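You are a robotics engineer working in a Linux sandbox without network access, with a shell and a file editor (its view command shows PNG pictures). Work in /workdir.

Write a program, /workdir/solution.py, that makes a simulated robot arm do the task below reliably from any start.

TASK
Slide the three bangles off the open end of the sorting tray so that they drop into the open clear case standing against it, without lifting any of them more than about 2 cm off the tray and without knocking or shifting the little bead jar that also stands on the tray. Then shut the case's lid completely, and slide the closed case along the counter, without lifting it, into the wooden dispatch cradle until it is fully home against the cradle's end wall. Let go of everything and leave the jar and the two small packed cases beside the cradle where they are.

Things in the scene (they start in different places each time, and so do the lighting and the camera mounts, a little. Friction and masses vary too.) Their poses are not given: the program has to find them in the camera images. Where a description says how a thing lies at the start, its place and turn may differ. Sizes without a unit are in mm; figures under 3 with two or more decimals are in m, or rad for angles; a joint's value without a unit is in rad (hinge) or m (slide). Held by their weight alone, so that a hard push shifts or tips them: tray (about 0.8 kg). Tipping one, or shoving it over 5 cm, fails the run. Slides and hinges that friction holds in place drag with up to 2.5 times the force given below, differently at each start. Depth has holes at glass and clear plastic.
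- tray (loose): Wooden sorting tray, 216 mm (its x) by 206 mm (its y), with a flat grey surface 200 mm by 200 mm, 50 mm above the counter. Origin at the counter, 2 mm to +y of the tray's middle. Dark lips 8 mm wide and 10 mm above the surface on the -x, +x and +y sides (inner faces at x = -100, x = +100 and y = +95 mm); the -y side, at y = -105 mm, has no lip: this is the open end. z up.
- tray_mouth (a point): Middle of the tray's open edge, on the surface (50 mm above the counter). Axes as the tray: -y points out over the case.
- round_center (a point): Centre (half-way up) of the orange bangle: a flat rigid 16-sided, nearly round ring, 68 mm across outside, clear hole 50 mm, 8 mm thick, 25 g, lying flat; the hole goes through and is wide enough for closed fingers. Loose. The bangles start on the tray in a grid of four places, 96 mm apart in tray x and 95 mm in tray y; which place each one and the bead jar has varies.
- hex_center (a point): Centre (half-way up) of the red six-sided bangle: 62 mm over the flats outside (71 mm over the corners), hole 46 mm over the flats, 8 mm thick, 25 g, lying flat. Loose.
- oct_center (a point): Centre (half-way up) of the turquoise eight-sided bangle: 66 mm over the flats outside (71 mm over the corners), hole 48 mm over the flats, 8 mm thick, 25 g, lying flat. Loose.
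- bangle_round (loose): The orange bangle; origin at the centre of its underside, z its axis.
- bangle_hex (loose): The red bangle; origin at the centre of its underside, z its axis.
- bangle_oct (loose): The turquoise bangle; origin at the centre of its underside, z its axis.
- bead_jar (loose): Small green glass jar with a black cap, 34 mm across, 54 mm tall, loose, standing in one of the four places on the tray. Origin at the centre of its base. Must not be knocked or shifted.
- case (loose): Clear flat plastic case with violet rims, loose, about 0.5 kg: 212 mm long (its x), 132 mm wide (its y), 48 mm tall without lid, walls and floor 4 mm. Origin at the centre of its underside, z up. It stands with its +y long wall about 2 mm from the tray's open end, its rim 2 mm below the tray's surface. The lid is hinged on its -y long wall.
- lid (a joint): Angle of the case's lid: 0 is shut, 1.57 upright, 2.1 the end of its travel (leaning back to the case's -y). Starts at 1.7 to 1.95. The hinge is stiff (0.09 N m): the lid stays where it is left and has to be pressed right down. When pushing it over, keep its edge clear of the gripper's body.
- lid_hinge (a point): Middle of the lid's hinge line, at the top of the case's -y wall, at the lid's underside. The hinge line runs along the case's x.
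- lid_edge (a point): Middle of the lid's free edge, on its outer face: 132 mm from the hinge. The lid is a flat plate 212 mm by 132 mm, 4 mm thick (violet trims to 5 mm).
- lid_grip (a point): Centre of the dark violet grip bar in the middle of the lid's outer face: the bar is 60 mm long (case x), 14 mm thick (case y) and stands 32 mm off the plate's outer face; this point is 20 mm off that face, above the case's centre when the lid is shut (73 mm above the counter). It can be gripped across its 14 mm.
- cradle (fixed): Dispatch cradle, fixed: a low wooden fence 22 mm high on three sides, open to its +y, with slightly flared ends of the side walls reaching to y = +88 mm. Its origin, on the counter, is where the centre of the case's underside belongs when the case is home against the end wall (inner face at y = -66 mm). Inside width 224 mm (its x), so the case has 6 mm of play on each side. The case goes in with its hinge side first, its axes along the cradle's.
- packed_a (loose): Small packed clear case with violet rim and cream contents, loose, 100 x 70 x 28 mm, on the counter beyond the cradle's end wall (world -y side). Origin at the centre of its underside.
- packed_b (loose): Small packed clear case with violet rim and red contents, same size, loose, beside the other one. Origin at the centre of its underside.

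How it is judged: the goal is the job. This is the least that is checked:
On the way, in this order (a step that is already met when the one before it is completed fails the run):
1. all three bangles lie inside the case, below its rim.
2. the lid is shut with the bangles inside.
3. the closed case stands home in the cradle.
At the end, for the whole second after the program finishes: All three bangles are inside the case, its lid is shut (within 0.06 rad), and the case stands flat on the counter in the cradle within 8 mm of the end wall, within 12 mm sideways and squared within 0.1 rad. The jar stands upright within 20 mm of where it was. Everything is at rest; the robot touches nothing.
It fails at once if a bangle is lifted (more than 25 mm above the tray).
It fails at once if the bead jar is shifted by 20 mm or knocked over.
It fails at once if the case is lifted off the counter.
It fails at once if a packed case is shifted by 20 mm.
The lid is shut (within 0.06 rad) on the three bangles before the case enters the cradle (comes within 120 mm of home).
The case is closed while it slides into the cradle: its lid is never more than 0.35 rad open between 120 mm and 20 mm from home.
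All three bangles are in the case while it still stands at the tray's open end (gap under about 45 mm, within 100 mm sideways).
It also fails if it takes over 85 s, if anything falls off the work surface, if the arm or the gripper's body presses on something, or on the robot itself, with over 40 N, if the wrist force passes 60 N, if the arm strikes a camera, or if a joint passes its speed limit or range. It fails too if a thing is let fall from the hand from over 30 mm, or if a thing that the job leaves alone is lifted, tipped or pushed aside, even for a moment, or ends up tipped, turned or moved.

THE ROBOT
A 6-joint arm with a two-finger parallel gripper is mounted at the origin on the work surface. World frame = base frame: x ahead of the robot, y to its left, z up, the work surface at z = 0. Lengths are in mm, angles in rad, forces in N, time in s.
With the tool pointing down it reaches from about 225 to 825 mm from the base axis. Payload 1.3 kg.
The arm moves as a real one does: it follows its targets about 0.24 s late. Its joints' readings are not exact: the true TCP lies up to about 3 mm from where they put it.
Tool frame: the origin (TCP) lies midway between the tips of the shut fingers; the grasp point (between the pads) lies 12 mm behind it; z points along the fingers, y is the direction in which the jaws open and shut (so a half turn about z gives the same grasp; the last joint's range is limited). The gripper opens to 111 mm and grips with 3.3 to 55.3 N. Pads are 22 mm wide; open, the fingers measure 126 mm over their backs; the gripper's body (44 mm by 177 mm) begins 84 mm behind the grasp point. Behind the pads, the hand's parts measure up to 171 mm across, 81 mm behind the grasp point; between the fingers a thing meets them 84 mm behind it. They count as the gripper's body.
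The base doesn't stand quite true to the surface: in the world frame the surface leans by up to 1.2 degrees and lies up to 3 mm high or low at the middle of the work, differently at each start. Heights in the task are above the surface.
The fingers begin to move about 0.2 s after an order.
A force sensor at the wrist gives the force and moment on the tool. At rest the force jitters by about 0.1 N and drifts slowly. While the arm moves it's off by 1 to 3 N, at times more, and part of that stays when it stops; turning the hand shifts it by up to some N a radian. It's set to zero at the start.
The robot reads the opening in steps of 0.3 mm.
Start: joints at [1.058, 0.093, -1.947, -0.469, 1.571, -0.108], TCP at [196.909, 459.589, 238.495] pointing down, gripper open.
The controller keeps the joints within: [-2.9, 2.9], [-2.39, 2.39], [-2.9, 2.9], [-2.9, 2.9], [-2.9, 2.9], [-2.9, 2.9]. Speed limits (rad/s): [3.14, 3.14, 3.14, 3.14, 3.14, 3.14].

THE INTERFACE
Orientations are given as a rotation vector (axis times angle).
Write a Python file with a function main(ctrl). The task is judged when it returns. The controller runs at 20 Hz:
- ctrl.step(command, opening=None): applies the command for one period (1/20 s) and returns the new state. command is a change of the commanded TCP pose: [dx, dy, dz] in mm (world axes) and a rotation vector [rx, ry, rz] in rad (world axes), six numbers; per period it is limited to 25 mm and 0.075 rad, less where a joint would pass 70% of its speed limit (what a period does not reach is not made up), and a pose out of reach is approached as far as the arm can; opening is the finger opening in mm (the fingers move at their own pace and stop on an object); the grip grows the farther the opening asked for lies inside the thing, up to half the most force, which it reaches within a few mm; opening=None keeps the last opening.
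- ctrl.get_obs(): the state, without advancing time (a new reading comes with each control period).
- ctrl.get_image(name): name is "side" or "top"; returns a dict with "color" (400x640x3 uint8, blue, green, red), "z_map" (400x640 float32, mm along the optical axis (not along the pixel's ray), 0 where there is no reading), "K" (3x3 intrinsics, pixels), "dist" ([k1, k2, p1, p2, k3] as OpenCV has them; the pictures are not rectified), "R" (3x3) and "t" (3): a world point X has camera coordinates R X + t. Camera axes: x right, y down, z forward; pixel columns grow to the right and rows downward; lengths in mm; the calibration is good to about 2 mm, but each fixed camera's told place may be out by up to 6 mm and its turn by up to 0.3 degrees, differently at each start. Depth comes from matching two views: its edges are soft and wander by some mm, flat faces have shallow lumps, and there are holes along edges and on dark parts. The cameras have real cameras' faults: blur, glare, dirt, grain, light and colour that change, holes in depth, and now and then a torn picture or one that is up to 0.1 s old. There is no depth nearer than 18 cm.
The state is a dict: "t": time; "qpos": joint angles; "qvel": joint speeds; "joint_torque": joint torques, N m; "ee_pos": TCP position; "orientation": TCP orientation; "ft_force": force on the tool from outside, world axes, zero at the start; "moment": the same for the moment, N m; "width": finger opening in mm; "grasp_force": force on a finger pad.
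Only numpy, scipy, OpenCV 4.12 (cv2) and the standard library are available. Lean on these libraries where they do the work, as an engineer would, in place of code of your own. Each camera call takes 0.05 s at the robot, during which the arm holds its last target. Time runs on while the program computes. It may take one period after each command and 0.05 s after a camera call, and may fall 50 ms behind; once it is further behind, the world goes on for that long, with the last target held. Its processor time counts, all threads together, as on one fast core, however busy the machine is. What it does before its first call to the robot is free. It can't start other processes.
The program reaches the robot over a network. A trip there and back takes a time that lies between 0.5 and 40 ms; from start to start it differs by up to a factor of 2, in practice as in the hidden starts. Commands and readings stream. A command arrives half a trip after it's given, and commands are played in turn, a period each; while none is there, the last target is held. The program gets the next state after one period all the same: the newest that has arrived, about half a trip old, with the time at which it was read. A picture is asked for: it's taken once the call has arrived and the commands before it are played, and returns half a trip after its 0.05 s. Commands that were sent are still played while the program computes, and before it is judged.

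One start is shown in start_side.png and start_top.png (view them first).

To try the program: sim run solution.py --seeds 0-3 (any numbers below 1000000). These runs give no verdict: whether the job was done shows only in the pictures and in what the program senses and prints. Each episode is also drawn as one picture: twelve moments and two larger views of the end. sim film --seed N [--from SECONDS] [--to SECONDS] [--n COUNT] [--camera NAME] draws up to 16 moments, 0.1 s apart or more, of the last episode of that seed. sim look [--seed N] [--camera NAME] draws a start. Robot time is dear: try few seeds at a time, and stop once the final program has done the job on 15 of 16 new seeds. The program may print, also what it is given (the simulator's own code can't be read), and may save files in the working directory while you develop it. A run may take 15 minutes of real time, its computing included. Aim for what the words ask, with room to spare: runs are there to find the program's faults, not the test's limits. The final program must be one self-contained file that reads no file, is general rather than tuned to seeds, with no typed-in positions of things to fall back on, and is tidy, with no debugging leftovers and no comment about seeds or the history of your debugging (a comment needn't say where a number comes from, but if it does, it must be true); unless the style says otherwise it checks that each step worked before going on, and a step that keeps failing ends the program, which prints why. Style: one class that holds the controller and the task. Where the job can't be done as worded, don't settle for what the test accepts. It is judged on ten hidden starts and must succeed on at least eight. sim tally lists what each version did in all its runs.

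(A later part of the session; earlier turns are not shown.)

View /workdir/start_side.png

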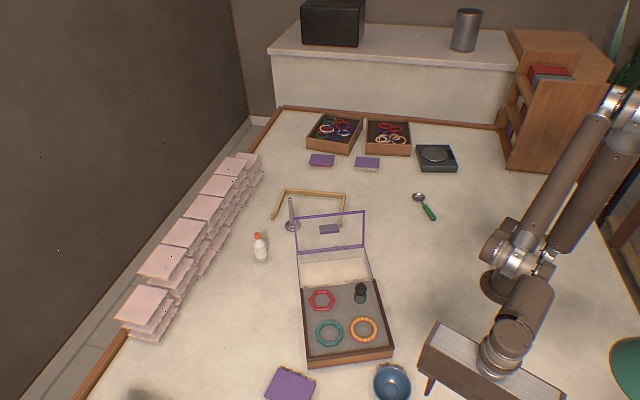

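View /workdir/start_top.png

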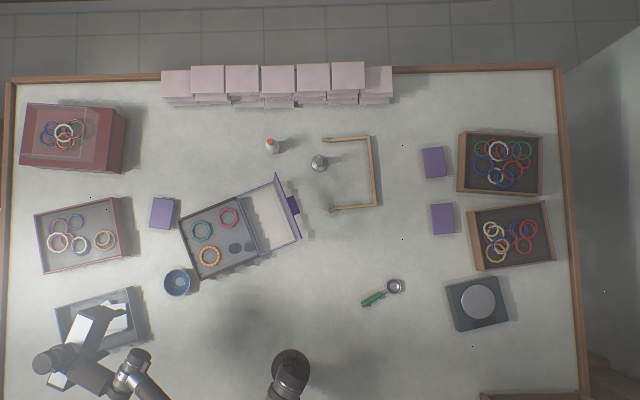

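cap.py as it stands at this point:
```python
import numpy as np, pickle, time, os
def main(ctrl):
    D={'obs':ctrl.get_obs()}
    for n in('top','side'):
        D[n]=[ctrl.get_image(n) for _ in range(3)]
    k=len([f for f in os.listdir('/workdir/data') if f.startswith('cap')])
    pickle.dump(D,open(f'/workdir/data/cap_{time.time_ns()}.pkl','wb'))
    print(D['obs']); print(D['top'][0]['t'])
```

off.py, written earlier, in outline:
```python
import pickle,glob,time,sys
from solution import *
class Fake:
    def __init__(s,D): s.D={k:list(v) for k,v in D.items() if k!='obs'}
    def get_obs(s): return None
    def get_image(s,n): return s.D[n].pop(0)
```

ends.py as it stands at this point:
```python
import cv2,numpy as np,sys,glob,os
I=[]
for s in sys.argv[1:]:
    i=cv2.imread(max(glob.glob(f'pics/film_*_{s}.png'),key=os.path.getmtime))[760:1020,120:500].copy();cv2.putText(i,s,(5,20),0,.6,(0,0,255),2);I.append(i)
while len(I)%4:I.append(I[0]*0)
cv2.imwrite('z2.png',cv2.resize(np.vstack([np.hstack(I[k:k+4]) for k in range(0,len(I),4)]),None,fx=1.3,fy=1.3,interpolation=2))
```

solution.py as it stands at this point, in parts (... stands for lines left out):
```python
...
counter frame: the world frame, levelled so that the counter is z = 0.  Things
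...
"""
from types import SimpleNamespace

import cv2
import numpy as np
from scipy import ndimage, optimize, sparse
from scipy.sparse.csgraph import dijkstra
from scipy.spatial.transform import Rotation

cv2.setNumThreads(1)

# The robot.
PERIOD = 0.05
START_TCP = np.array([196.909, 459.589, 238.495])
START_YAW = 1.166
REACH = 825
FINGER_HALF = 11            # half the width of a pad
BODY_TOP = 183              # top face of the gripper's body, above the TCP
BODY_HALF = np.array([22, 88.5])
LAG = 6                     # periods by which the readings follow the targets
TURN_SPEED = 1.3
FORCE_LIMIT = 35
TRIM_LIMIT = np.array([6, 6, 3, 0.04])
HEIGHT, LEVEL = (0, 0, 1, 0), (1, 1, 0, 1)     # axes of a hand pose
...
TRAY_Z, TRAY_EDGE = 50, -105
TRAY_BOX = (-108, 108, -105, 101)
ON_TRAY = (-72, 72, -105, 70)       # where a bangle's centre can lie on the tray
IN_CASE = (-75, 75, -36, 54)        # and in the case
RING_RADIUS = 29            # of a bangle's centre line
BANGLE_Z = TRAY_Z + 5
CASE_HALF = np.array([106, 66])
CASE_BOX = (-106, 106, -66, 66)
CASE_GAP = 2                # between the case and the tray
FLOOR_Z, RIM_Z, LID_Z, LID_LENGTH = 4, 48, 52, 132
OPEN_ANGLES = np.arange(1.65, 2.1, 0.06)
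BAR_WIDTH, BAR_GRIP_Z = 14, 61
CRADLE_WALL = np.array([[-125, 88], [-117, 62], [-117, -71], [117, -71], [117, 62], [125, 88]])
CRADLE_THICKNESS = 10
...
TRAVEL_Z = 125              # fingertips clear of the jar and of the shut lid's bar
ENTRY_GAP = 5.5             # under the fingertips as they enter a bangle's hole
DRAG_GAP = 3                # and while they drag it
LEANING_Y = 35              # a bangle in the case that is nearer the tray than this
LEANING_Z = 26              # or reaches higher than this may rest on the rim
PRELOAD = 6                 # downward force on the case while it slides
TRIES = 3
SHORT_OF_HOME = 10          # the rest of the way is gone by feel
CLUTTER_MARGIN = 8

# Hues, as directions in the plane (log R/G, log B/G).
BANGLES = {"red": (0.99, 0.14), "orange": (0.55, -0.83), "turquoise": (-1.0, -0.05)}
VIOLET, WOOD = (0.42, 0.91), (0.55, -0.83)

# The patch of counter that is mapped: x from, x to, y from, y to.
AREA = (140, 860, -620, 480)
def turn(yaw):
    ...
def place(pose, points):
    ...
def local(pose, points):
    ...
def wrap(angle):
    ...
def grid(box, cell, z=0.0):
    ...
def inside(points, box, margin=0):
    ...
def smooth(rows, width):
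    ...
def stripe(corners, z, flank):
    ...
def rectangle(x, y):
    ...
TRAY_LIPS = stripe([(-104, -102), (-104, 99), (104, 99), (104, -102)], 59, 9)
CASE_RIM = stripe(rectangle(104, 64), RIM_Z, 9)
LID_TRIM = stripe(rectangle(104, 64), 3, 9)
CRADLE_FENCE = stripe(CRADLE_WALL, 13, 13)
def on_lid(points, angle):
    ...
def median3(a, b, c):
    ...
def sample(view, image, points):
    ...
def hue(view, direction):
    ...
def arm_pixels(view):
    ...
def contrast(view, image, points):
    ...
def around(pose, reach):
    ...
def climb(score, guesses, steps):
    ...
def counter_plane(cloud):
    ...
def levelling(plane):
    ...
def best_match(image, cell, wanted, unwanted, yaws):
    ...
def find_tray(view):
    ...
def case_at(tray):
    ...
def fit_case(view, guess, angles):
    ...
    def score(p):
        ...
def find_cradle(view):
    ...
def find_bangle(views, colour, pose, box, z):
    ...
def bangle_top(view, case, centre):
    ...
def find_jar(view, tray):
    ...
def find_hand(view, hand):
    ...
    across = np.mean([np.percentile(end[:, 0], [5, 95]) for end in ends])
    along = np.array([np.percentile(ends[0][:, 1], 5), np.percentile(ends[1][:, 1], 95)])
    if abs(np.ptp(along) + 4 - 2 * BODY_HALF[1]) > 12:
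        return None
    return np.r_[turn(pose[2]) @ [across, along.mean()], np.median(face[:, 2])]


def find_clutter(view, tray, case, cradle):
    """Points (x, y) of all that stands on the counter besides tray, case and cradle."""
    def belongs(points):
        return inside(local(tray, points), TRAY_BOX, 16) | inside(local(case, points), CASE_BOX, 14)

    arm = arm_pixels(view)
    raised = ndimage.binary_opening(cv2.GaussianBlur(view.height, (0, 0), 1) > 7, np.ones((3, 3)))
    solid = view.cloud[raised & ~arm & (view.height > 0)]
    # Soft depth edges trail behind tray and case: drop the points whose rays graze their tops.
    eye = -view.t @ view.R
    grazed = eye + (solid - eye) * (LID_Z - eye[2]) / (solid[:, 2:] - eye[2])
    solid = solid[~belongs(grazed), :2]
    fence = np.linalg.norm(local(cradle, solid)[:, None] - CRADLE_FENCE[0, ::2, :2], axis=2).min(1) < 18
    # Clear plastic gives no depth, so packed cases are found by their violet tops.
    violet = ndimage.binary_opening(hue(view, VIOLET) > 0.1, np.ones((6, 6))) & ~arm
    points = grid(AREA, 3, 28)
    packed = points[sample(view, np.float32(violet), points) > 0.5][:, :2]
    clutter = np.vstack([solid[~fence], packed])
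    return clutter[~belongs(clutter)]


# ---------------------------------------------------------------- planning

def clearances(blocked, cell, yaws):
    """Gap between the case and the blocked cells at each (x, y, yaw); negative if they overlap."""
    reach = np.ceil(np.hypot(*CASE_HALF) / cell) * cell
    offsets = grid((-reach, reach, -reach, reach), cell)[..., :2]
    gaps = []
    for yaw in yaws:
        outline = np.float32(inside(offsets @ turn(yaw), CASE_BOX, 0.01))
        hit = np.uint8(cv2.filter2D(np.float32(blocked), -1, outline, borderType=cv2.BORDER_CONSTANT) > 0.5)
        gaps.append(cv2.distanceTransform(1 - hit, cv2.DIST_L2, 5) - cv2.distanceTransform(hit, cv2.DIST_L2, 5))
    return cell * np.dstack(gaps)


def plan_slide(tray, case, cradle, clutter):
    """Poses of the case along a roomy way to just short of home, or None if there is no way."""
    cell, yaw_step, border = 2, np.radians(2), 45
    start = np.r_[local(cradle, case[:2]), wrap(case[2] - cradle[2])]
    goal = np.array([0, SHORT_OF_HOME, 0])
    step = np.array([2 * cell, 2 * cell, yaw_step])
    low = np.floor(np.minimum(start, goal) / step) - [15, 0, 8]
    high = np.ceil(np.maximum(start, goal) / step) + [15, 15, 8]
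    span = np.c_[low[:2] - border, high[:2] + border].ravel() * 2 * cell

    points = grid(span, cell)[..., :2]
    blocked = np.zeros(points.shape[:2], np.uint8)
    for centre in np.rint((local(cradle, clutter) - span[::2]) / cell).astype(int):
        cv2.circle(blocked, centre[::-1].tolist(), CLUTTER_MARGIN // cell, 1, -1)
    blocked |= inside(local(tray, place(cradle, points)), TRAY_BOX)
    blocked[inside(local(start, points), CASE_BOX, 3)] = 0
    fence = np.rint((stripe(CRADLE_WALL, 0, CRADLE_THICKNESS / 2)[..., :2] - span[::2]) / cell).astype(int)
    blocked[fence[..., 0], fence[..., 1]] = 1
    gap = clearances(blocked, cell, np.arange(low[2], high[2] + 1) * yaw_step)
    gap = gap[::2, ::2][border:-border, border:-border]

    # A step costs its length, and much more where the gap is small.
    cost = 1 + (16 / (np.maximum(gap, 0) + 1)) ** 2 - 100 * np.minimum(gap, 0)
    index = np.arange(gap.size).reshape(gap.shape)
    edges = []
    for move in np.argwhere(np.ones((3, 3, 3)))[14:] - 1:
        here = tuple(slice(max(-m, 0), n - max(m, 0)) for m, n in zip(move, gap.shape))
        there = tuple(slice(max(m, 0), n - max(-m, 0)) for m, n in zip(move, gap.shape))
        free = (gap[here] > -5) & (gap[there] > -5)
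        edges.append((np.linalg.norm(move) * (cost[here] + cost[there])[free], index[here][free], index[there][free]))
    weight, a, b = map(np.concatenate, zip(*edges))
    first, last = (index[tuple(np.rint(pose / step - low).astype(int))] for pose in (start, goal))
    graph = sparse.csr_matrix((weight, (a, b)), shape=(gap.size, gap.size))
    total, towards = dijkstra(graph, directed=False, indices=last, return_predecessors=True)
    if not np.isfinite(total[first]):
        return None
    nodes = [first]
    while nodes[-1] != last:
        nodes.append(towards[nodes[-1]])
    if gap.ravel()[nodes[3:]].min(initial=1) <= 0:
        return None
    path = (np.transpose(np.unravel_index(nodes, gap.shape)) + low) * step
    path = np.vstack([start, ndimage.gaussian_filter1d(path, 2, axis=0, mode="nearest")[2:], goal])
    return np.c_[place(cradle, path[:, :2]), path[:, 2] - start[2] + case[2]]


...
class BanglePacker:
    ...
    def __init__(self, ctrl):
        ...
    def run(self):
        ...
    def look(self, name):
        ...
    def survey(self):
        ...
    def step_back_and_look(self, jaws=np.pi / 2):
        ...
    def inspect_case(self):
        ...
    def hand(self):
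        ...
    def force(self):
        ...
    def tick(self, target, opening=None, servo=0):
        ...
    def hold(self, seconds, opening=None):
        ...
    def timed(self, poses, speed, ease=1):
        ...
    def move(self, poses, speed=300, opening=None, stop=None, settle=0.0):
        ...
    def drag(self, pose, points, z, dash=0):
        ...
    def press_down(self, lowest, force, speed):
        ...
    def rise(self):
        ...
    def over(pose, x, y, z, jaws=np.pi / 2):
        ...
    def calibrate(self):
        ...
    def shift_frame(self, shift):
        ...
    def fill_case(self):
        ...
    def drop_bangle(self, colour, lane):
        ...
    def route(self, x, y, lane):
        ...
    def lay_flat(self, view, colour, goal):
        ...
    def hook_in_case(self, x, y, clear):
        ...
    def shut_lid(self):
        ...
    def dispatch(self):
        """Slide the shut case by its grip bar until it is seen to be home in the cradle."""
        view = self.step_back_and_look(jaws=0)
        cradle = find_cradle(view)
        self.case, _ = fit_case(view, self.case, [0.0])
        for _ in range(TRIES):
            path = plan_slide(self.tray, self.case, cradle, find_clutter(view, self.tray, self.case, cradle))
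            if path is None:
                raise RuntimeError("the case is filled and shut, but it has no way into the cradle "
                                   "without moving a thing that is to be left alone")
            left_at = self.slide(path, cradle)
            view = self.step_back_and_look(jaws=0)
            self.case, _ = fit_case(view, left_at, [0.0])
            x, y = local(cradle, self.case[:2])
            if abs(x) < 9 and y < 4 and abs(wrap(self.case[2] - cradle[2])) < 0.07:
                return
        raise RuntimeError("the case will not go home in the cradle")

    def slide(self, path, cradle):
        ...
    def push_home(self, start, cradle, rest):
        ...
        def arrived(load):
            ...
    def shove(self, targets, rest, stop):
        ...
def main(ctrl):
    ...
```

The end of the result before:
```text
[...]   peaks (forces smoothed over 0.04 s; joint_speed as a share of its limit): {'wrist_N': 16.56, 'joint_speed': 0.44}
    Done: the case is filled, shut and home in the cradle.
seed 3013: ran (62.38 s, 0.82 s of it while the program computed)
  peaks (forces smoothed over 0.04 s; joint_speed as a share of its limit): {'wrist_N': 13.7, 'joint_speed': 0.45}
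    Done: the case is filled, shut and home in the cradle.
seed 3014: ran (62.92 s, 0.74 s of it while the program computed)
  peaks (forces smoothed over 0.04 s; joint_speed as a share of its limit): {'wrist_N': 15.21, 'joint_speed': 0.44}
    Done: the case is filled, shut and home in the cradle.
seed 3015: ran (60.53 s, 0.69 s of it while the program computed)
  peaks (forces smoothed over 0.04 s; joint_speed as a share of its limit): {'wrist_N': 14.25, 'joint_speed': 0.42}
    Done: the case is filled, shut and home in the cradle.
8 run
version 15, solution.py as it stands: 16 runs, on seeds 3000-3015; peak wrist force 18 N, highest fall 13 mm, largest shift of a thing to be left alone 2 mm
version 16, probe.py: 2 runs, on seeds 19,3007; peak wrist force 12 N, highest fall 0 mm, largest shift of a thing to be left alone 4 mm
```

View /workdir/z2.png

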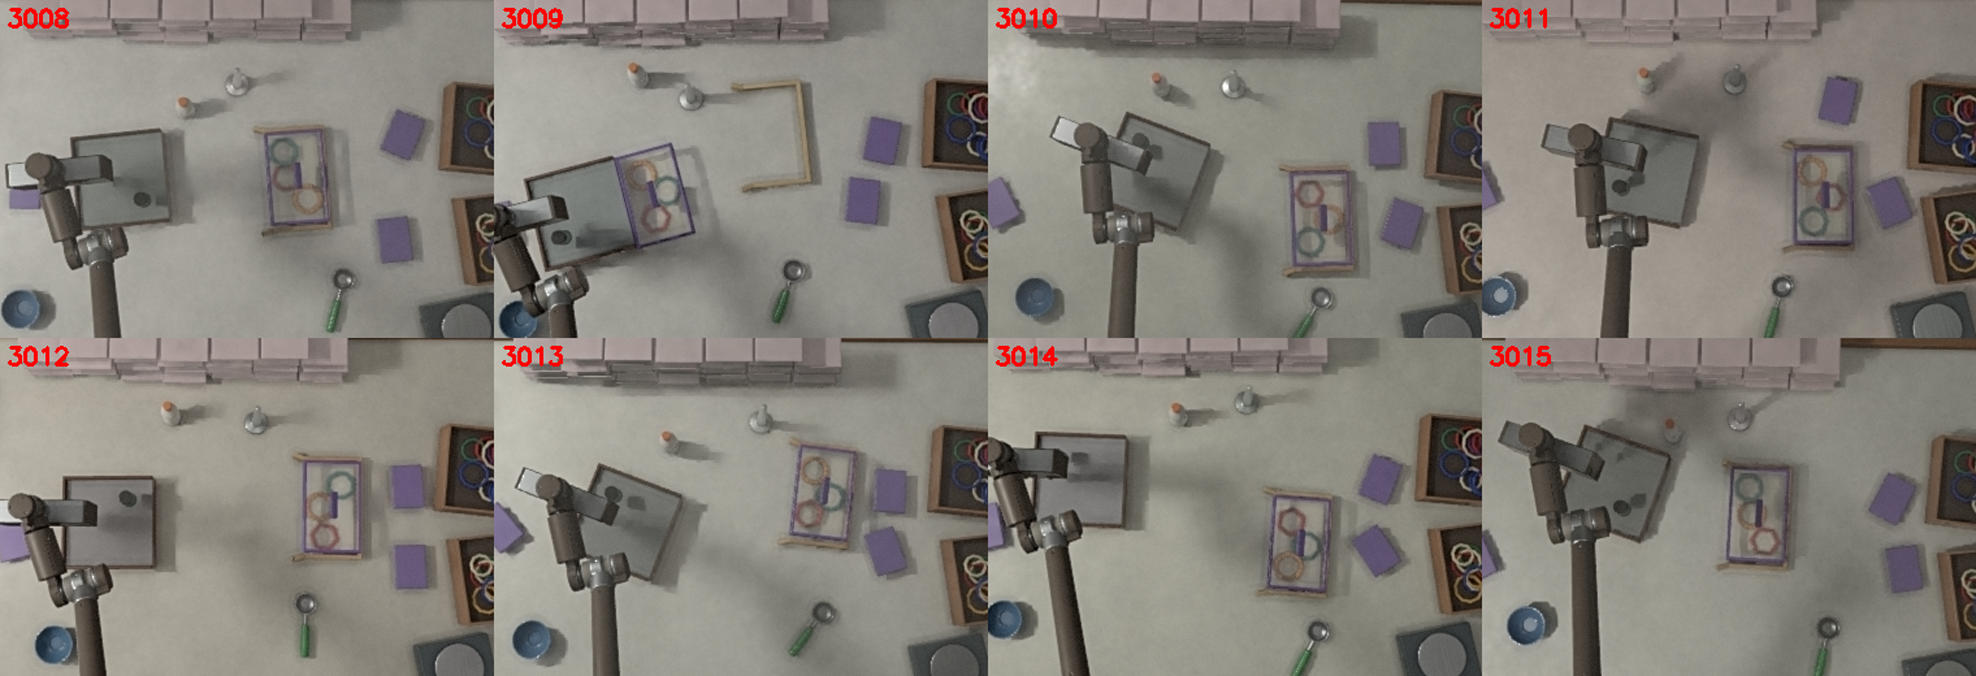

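```bash
cd /workdir; mkdir -p old; mv data/cap* old/; sim run cap.py --seeds 3007,3009 >/dev/null; cat > off3.py <<'E'
from off import *
import solution,inspect
src=inspect.getsource(plan_slide).replace('[15, 0, 8]','[W, 0, Y]').replace('[15, 15, 8]','[W, 25, Y]').replace("    if gap.ravel()","    print('   min gap',gap.ravel()[nodes[3:]].min())\n    if 0 and gap.ravel()")
ims=[]
for f in sorted(glob.glob('data/cap*')):
    D=pickle.load(open(f,'rb'))
    p=BanglePacker(Fake({'top':D['top']*2,'side':D['side']}));p.survey()
    top=p.look('top');cr=find_cradle(top);cl=find_clutter(top,p.tray,p.case,cr)
    cl2=cl[~inside(local(p.case,cl),(-130,130,-150,66))]
    for W,Y,M in((15,8,8),(30,22,8),(30,22,0)):
        g=dict(vars(solution),W=W,Y=Y,CLUTTER_MARGIN=M);exec(src,g);t=time.process_time();path=g['plan_slide'](p.tray,p.case,cr,cl2)
        print(W,Y,M,path is not None and (len(path),np.degrees(path[:,2]-cr[2]).min()),time.process_time()-t)
        if Y>8:ims.append(cv2.resize(drawplan(top,D['top'][0]['color'],p.tray,p.case,cr,cl2,path),None,fx=2,fy=2,interpolation=2))
cv2.imwrite('z.png',np.vstack([np.hstack(ims[:2]),np.hstack(ims[2:])]))
E
OMP_NUM_THREADS=1 python3 off3.py
```

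View /workdir/z.png

```text
15 8 8 False 0.14372080899999995
30 22 8 False 0.3506595000000001
30 22 0 False 0.35243739900000004
15 8 8 False 0.14032731300000023
   min gap 2.8
30 22 8 (88, np.float64(-38.0)) 0.353238068
   min gap 4.0
30 22 0 (86, np.float64(-34.0)) 0.34524563499999994
```

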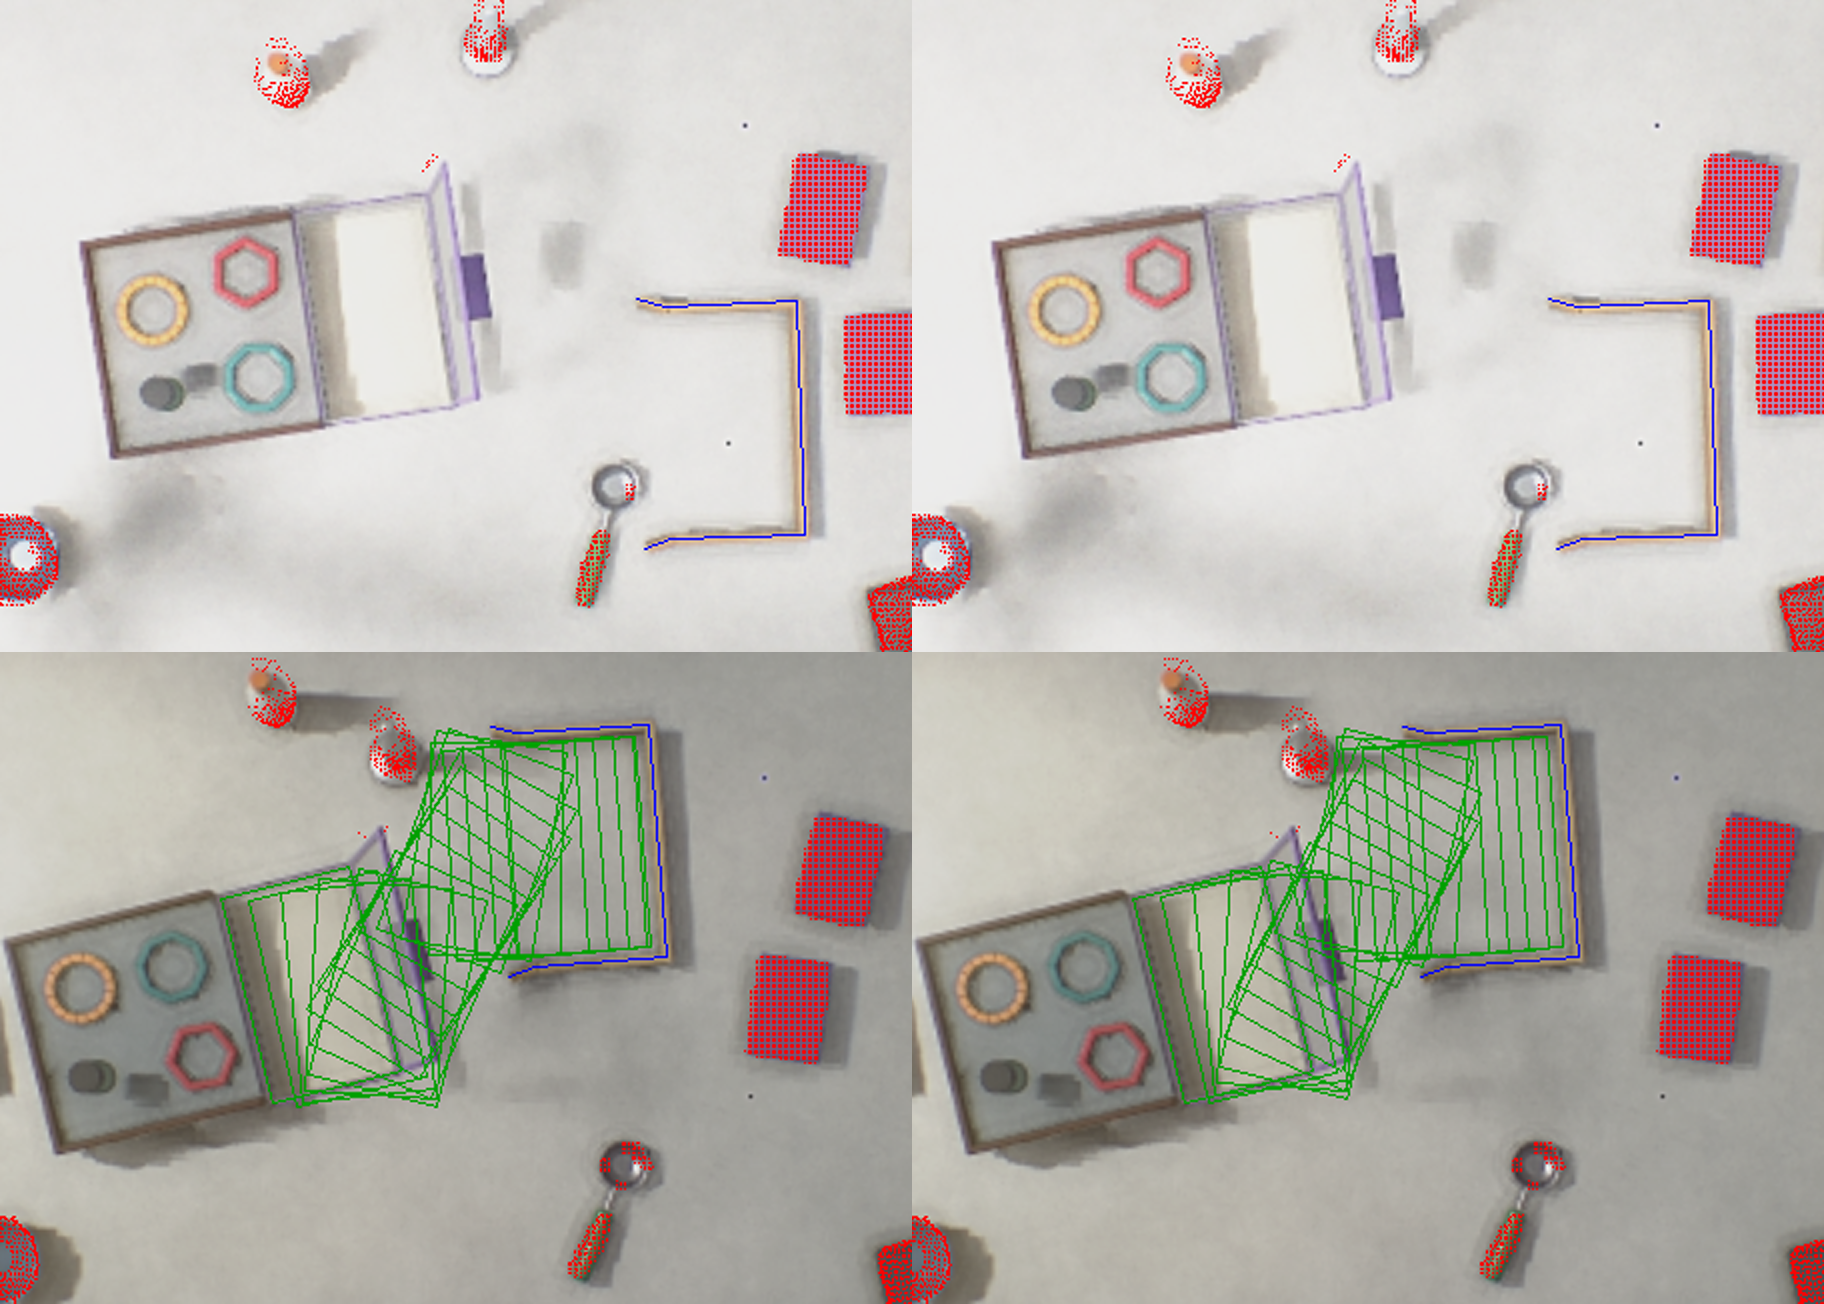

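```bash
cd /workdir; cat > cl.py <<'E'
from off import *
import solution
def views():
    for f in sorted(glob.glob('data/cap*')+glob.glob('old/cap*')):
        D=pickle.load(open(f,'rb'));yield D['top']
    for f in sorted(glob.glob('data/run_*')):
        L,I,S=pickle.load(open(f,'rb'));yield [im for k,n,im in I[:3]]
A=[];B=[]
for fr in list(views())[:16]:
    v=BanglePacker(Fake({'top':list(fr)})).look('top')
    h=v.height
    core=ndimage.binary_opening(cv2.GaussianBlur(h,(0,0),1)>7,np.ones((3,3)))
    low=cv2.GaussianBlur(h,(0,0),1.2)>4
    b=cv2.GaussianBlur(v.brightness,(0,0),.7)
    ridge=cv2.morphologyEx(b,cv2.MORPH_BLACKHAT,np.ones((4,4),'u1'))>.1
    g1=ndimage.binary_dilation(core,np.ones((3,3)),12,mask=low|core)
    g2=ndimage.binary_dilation(core,np.ones((3,3)),12,mask=low|core|ridge)
    col=fr[0]['color']
    for out,box in((A,(680,830,-280,-110)),(B,(220,370,-370,-200))):
        P=grid(box,1,5)[::-1,::-1];im=np.dstack([sample(v,col[...,c],P) for c in range(3)]).copy()
        for m,c in((g2,(255,0,0)),(g1,(0,200,0)),(core,(0,0,255))):
            cv2.drawContours(im,cv2.findContours(np.uint8(sample(v,np.float32(m),P)>.5),1,1)[0],-1,c,1)
        out.append(im)
T=A+B;cv2.imwrite('z.png',cv2.resize(np.vstack([np.hstack(T[k:k+8]) for k in range(0,32,8)]),None,fx=1.45,fy=1.45))
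E
python3 cl.py
```

View /workdir/z.png

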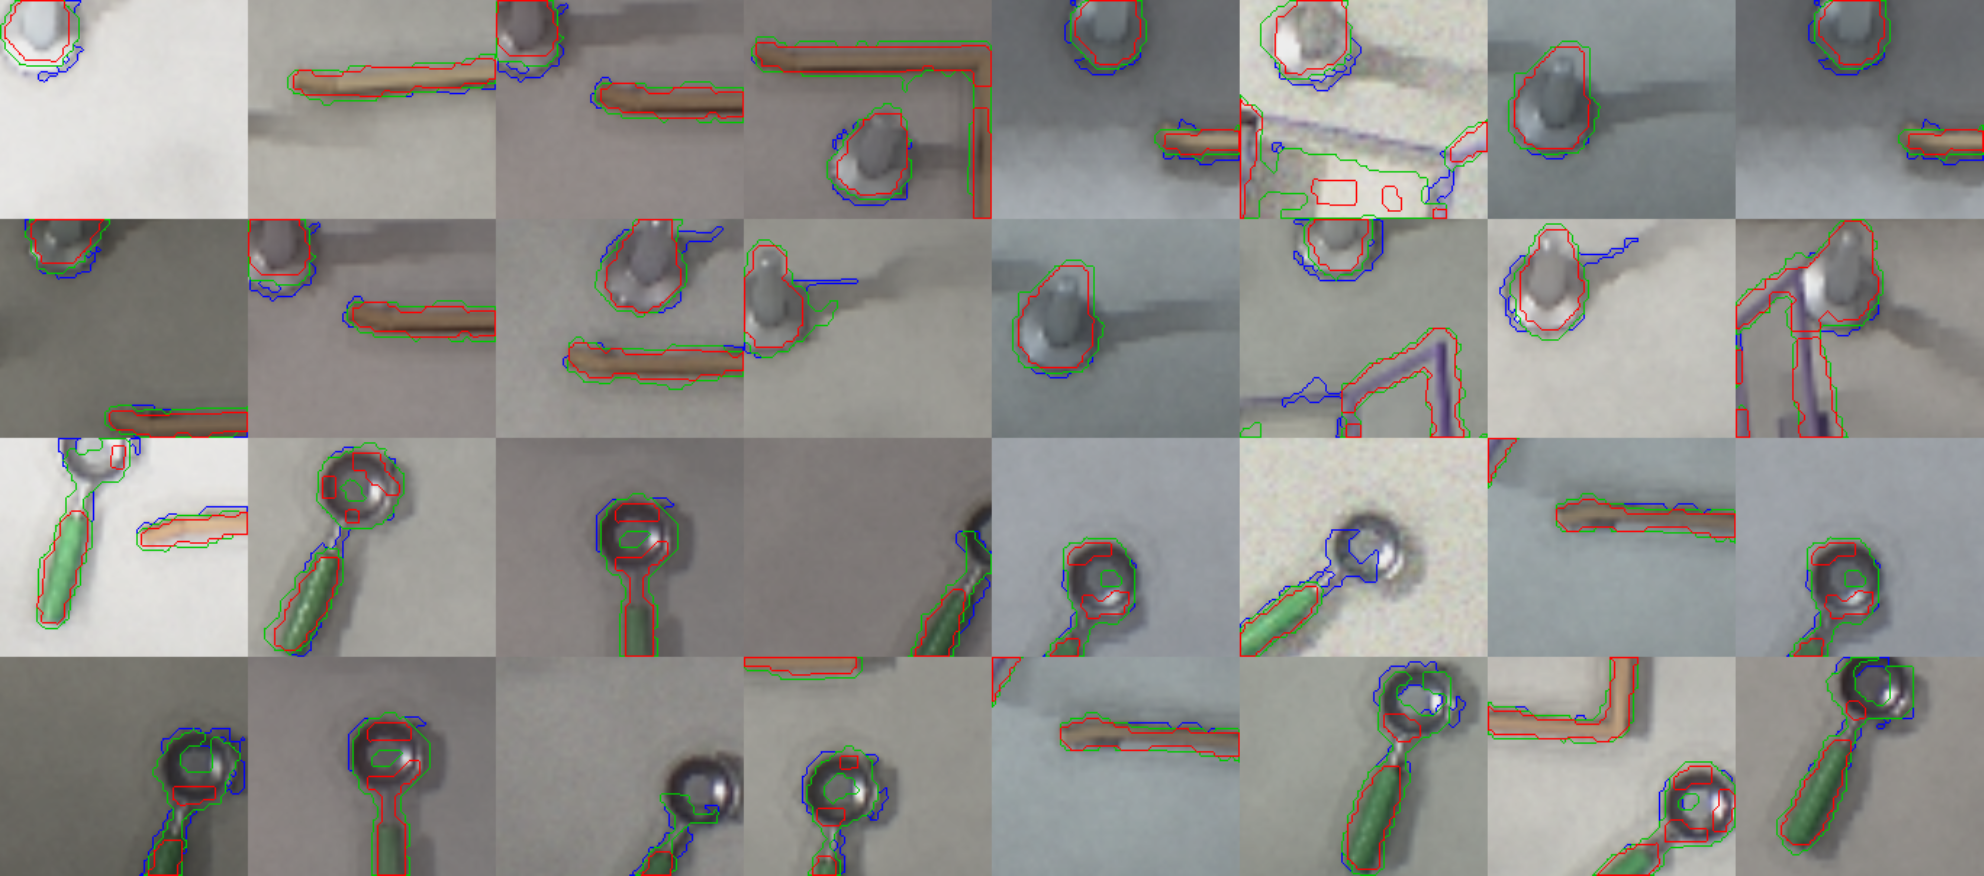

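```bash
cd /workdir; python3 - <<'E'
s=open('solution.py').read()
def between(a,b,new):
    global s
    i=s.index(a);j=s.index(b,i);s=s[:i]+new+s[j:]
def rep(a,b):
    global s
    assert a in s,a
    s=s.replace(a,b)
between("def find_clutter","# ---------------------------------------------------------------- planning",'''def find_clutter(view, tray, case, cradle):
    """Points (x, y) of all that stands on the counter besides tray, case and cradle."""
    def belongs(points):
        return inside(local(tray, points), TRAY_BOX, 16) | inside(local(case, points), CASE_BOX, 14)

    # Soft depth edges trail behind tray and case: leave out the pixels whose rays graze their tops.
    eye = -view.t @ view.R
    grazed = eye + (view.cloud - eye) * (LID_Z - eye[2]) / (view.cloud[..., 2:] - eye[2])
    other = inside(view.cloud, AREA) & ~belongs(grazed) & ~belongs(view.cloud) & ~arm_pixels(view)
    fence = KDTree(CRADLE_FENCE[0, :, :2])
    other[other] = fence.query(local(cradle, view.cloud[other])[:, :2], distance_upper_bound=20)[0] > 18
    # What is plainly raised grows into the low parts joined to it, such as a foot or a thin rim.
    height, square = cv2.GaussianBlur(view.height, (0, 0), 1.1), np.ones((3, 3))
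    raised = ndimage.binary_opening((height > 8) & other, square)
    dark_line = cv2.morphologyEx(view.brightness, cv2.MORPH_BLACKHAT, np.ones((5, 5), np.uint8)) > 0.3
    low = ndimage.binary_closing((height > 4) | dark_line, square) & other
    solid = view.cloud[ndimage.binary_dilation(raised, square, iterations=24, mask=low)]
    # Clear plastic gives no depth, so packed cases are found by their violet tops.
    violet = ndimage.binary_opening(hue(view, VIOLET) > 0.1, np.ones((6, 6))) & ~arm_pixels(view)
    points = grid(AREA, 3, 28)
    packed = points[(sample(view, np.float32(violet), points) > 0.5) & ~belongs(points)]
    return np.vstack([solid, packed])[:, :2]


''')
rep("from scipy.spatial.transform","from scipy.spatial import KDTree\nfrom scipy.spatial.transform")
rep("[15, 0, 8]","[30, 0, 23]");rep("[15, 15, 8]","[30, 20, 23]")
rep("CLUTTER_MARGIN = 8","CLUTTER_MARGIN = 6")
open('solution.py','w').write(s)
E
cat > off4.py <<'E'
from off import *
ims=[]
for f in sorted(glob.glob('data/run_*')+glob.glob('data/cap*')):
    if 'run_' in f:
        L,I,S=pickle.load(open(f,'rb'));fr=[im for k,n,im in I if k and 'dispatch' in L[k-1][-1]][:3]
        if not fr:continue
        p=BanglePacker(Fake({'top':[im for k,n,im in I[:3]]+fr}));p.look('top');top=p.look('top');tray=S['tray'];case,_=fit_case(top,case_at(tray),[0.]);col=fr[0]['color']
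    else:
        D=pickle.load(open(f,'rb'));p=BanglePacker(Fake({'top':D['top']*2,'side':D['side']}));p.survey();top=p.look('top');tray,case=p.tray,p.case;col=D['top'][0]['color']
    t=time.process_time();cr=find_cradle(top);cl=find_clutter(top,tray,case,cr)
    if 'cap' in f:cl=cl[~inside(local(case,cl),(-145,145,-150,66))]
    path=plan_slide(tray,case,cr,cl);print(f,path is not None and len(path),round(time.process_time()-t,2))
    ims.append(drawplan(top,col,tray,case,cr,cl,path))
while len(ims)%4:ims.append(ims[0]*0)
cv2.imwrite('z.png',np.vstack([np.hstack(ims[k:k+4]) for k in range(0,len(ims),4)]))
E
OMP_NUM_THREADS=1 python3 off4.py
```

View /workdir/z.png

```text
data/cap_1799216281780381196.pkl False 0.59
data/cap_1799216282718470733.pkl 80 0.54
data/run_439_196.pkl 88 0.79
data/run_448_253.pkl 92 0.64
data/run_453_108.pkl 80 0.47
data/run_466_134.pkl 77 0.46
data/run_469_244.pkl 69 0.51
data/run_572_6.pkl 52 0.49
data/run_573_47.pkl False 0.42
data/run_610_120.pkl 75 0.53
data/run_611_59.pkl 60 0.46
data/run_625_22.pkl 67 0.49
data/run_644_40.pkl 74 0.58
data/run_652_80.pkl 54 0.45
```

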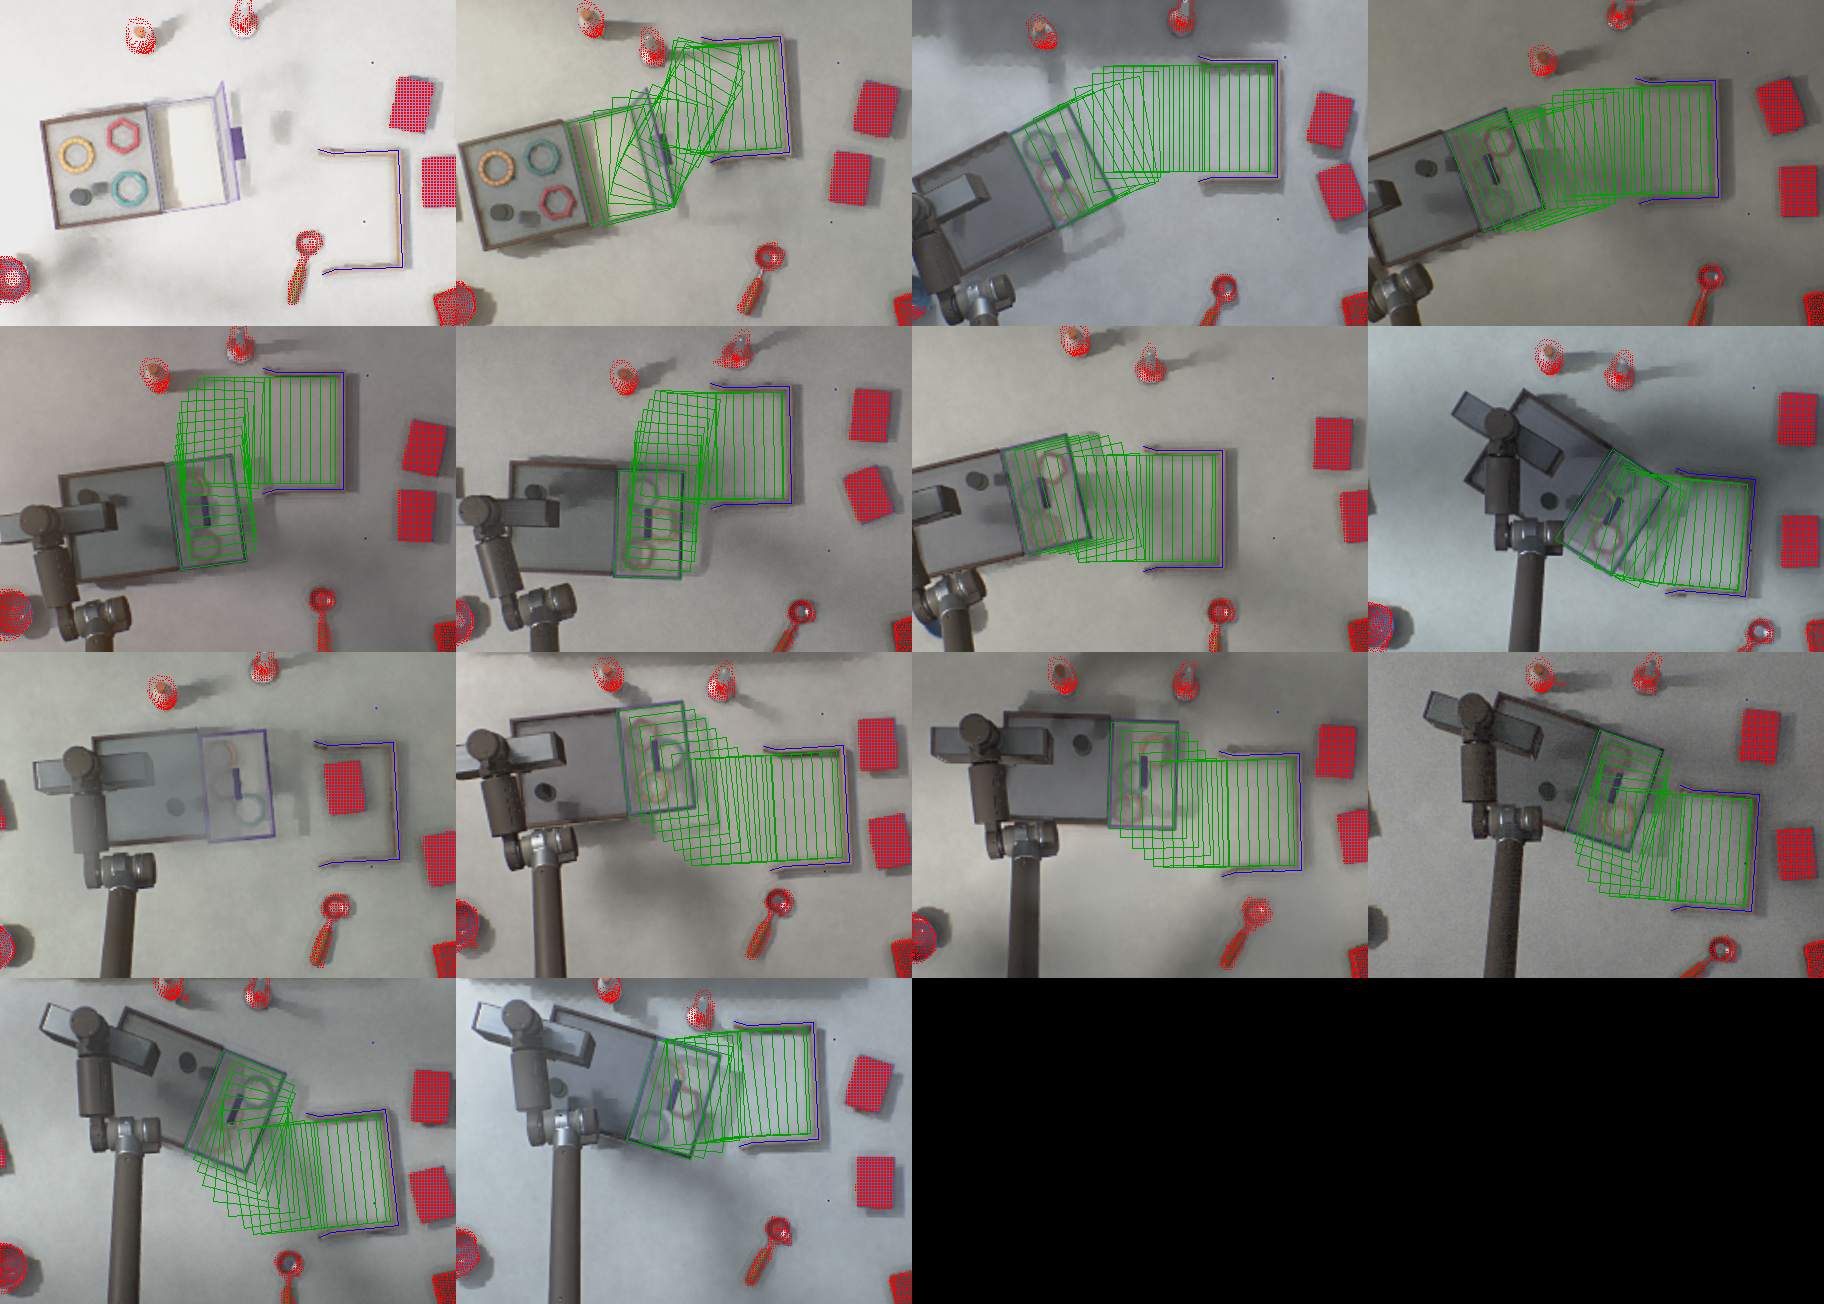

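```bash
cd /workdir; sed -i "s/^TRAVEL_Z = 125 .*/TRAVEL_Z = 136              # fingertips clear of the jar, the shut lid's bar and the tools on the counter/" solution.py; cat solution.py wrap.txt > dev.py; sim run dev.py --seeds 3009; sim tally | tail -2; sim film --seed 3009 --from 49 --to 62 --n 16 --camera top
```

```text
seed 3009: ran (63.68 s, 0.92 s of it while the program computed)
  peaks (forces smoothed over 0.04 s; joint_speed as a share of its limit): {'wrist_N': 15.46, 'joint_speed': 0.46}
  printed:
    case [  -0.7 -170.6]; touch 52.8; case [  -0.4 -173.1]; ring [45. 26.] 11; case [  -0.4 -173.1]; ring [  6. -24.] 12; case [  -0.4 -173.1]; ring [-52.  20.] 12; case [  -0.4 -173.1]; ring [56. 21.] 13; touch 52.6; case [-119.6  285.9]; case [1.3 0.1]; Done: the case is filled, shut and home in the cradle.
    log 476_206 origin [5.5 3.4 1.4] jar [-42.00131085  43.1320728 ]
seed 3009 drawn, picture: /workdir/pics/film_66_3009.png
1 run
version 17, dev.py: 1 runs, on seeds 3009; peak wrist force 16 N, highest fall 11 mm, largest shift of a thing to be left alone 0 mm
The program as it stands hasn't run.
picture: /workdir/pics/part_1_3009.png
```

View /workdir/pics/part_1_3009.png

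```bash
cd /workdir; sim run solution.py --seeds 4000-4007 | grep -v "printed:\|drawn"; sim tally | tail -1; python3 ends.py $(seq 4000 4007)
```

View /workdir/z2.png

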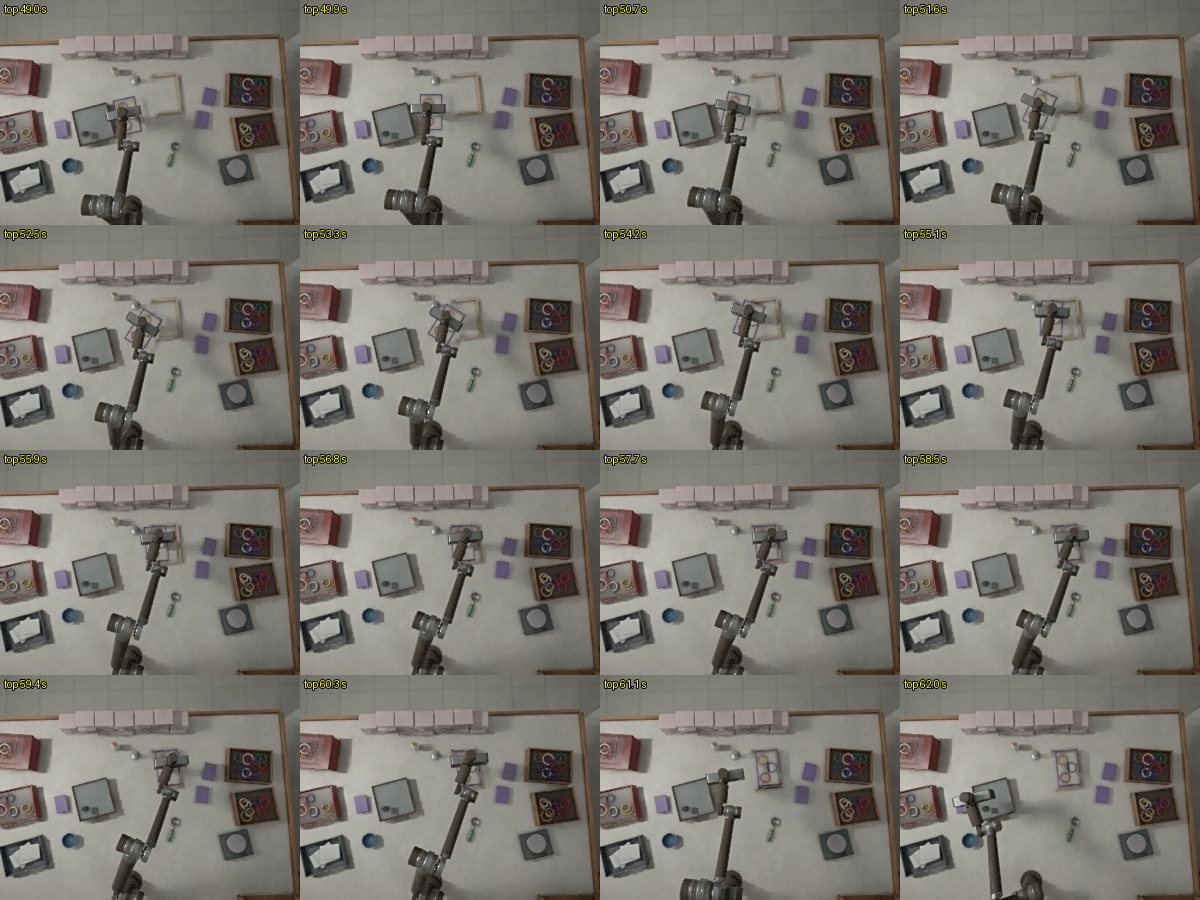

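```text
seed 4000: ran (65.37 s, 1.01 s of it while the program computed)
  peaks (forces smoothed over 0.04 s; joint_speed as a share of its limit): {'wrist_N': 16.21, 'joint_speed': 0.44}
    Done: the case is filled, shut and home in the cradle.
seed 4001: ran (60.81 s, 0.9 s of it while the program computed)
  peaks (forces smoothed over 0.04 s; joint_speed as a share of its limit): {'wrist_N': 16.28, 'joint_speed': 0.47}
    Done: the case is filled, shut and home in the cradle.
seed 4002: ran (62.57 s, 0.89 s of it while the program computed)
  peaks (forces smoothed over 0.04 s; joint_speed as a share of its limit): {'wrist_N': 13.96, 'joint_speed': 0.43}
    Done: the case is filled, shut and home in the cradle.
seed 4003: ran (58.68 s, 0.82 s of it while the program computed)
  peaks (forces smoothed over 0.04 s; joint_speed as a share of its limit): {'wrist_N': 15.55, 'joint_speed': 0.45}
    Done: the case is filled, shut and home in the cradle.
seed 4004: ran (15.41 s, 0.26 s of it while the program computed)
  peaks (forces smoothed over 0.04 s; joint_speed as a share of its limit): {'wrist_N': 4.82, 'joint_speed': 0.42}
    Stopped: the case is not to be seen where it should be.
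seed 4005: ran (59.54 s, 0.77 s of it while the program computed)
  peaks (forces smoothed over 0.04 s; joint_speed as a share of its limit): {'wrist_N': 15.1, 'joint_speed': 0.46}
    Done: the case is filled, shut and home in the cradle.
seed 4006: ran (67.27 s, 1.08 s of it while the program computed)
  peaks (forces smoothed over 0.04 s; joint_speed as a share of its limit): {'wrist_N': 15.56, 'joint_speed': 0.44}
    Done: the case is filled, shut and home in the cradle.
seed 4007: ran (66.36 s, 1.05 s of it while the program computed)
  peaks (forces smoothed over 0.04 s; joint_speed as a share of its limit): {'wrist_N': 17.12, 'joint_speed': 0.47}
    Done: the case is filled, shut and home in the cradle.
8 run
version 18, solution.py as it stands: 8 runs, on seeds 4000-4007; peak wrist force 17 N, highest fall 13 mm, largest shift of a thing to be left alone 114 mm
```

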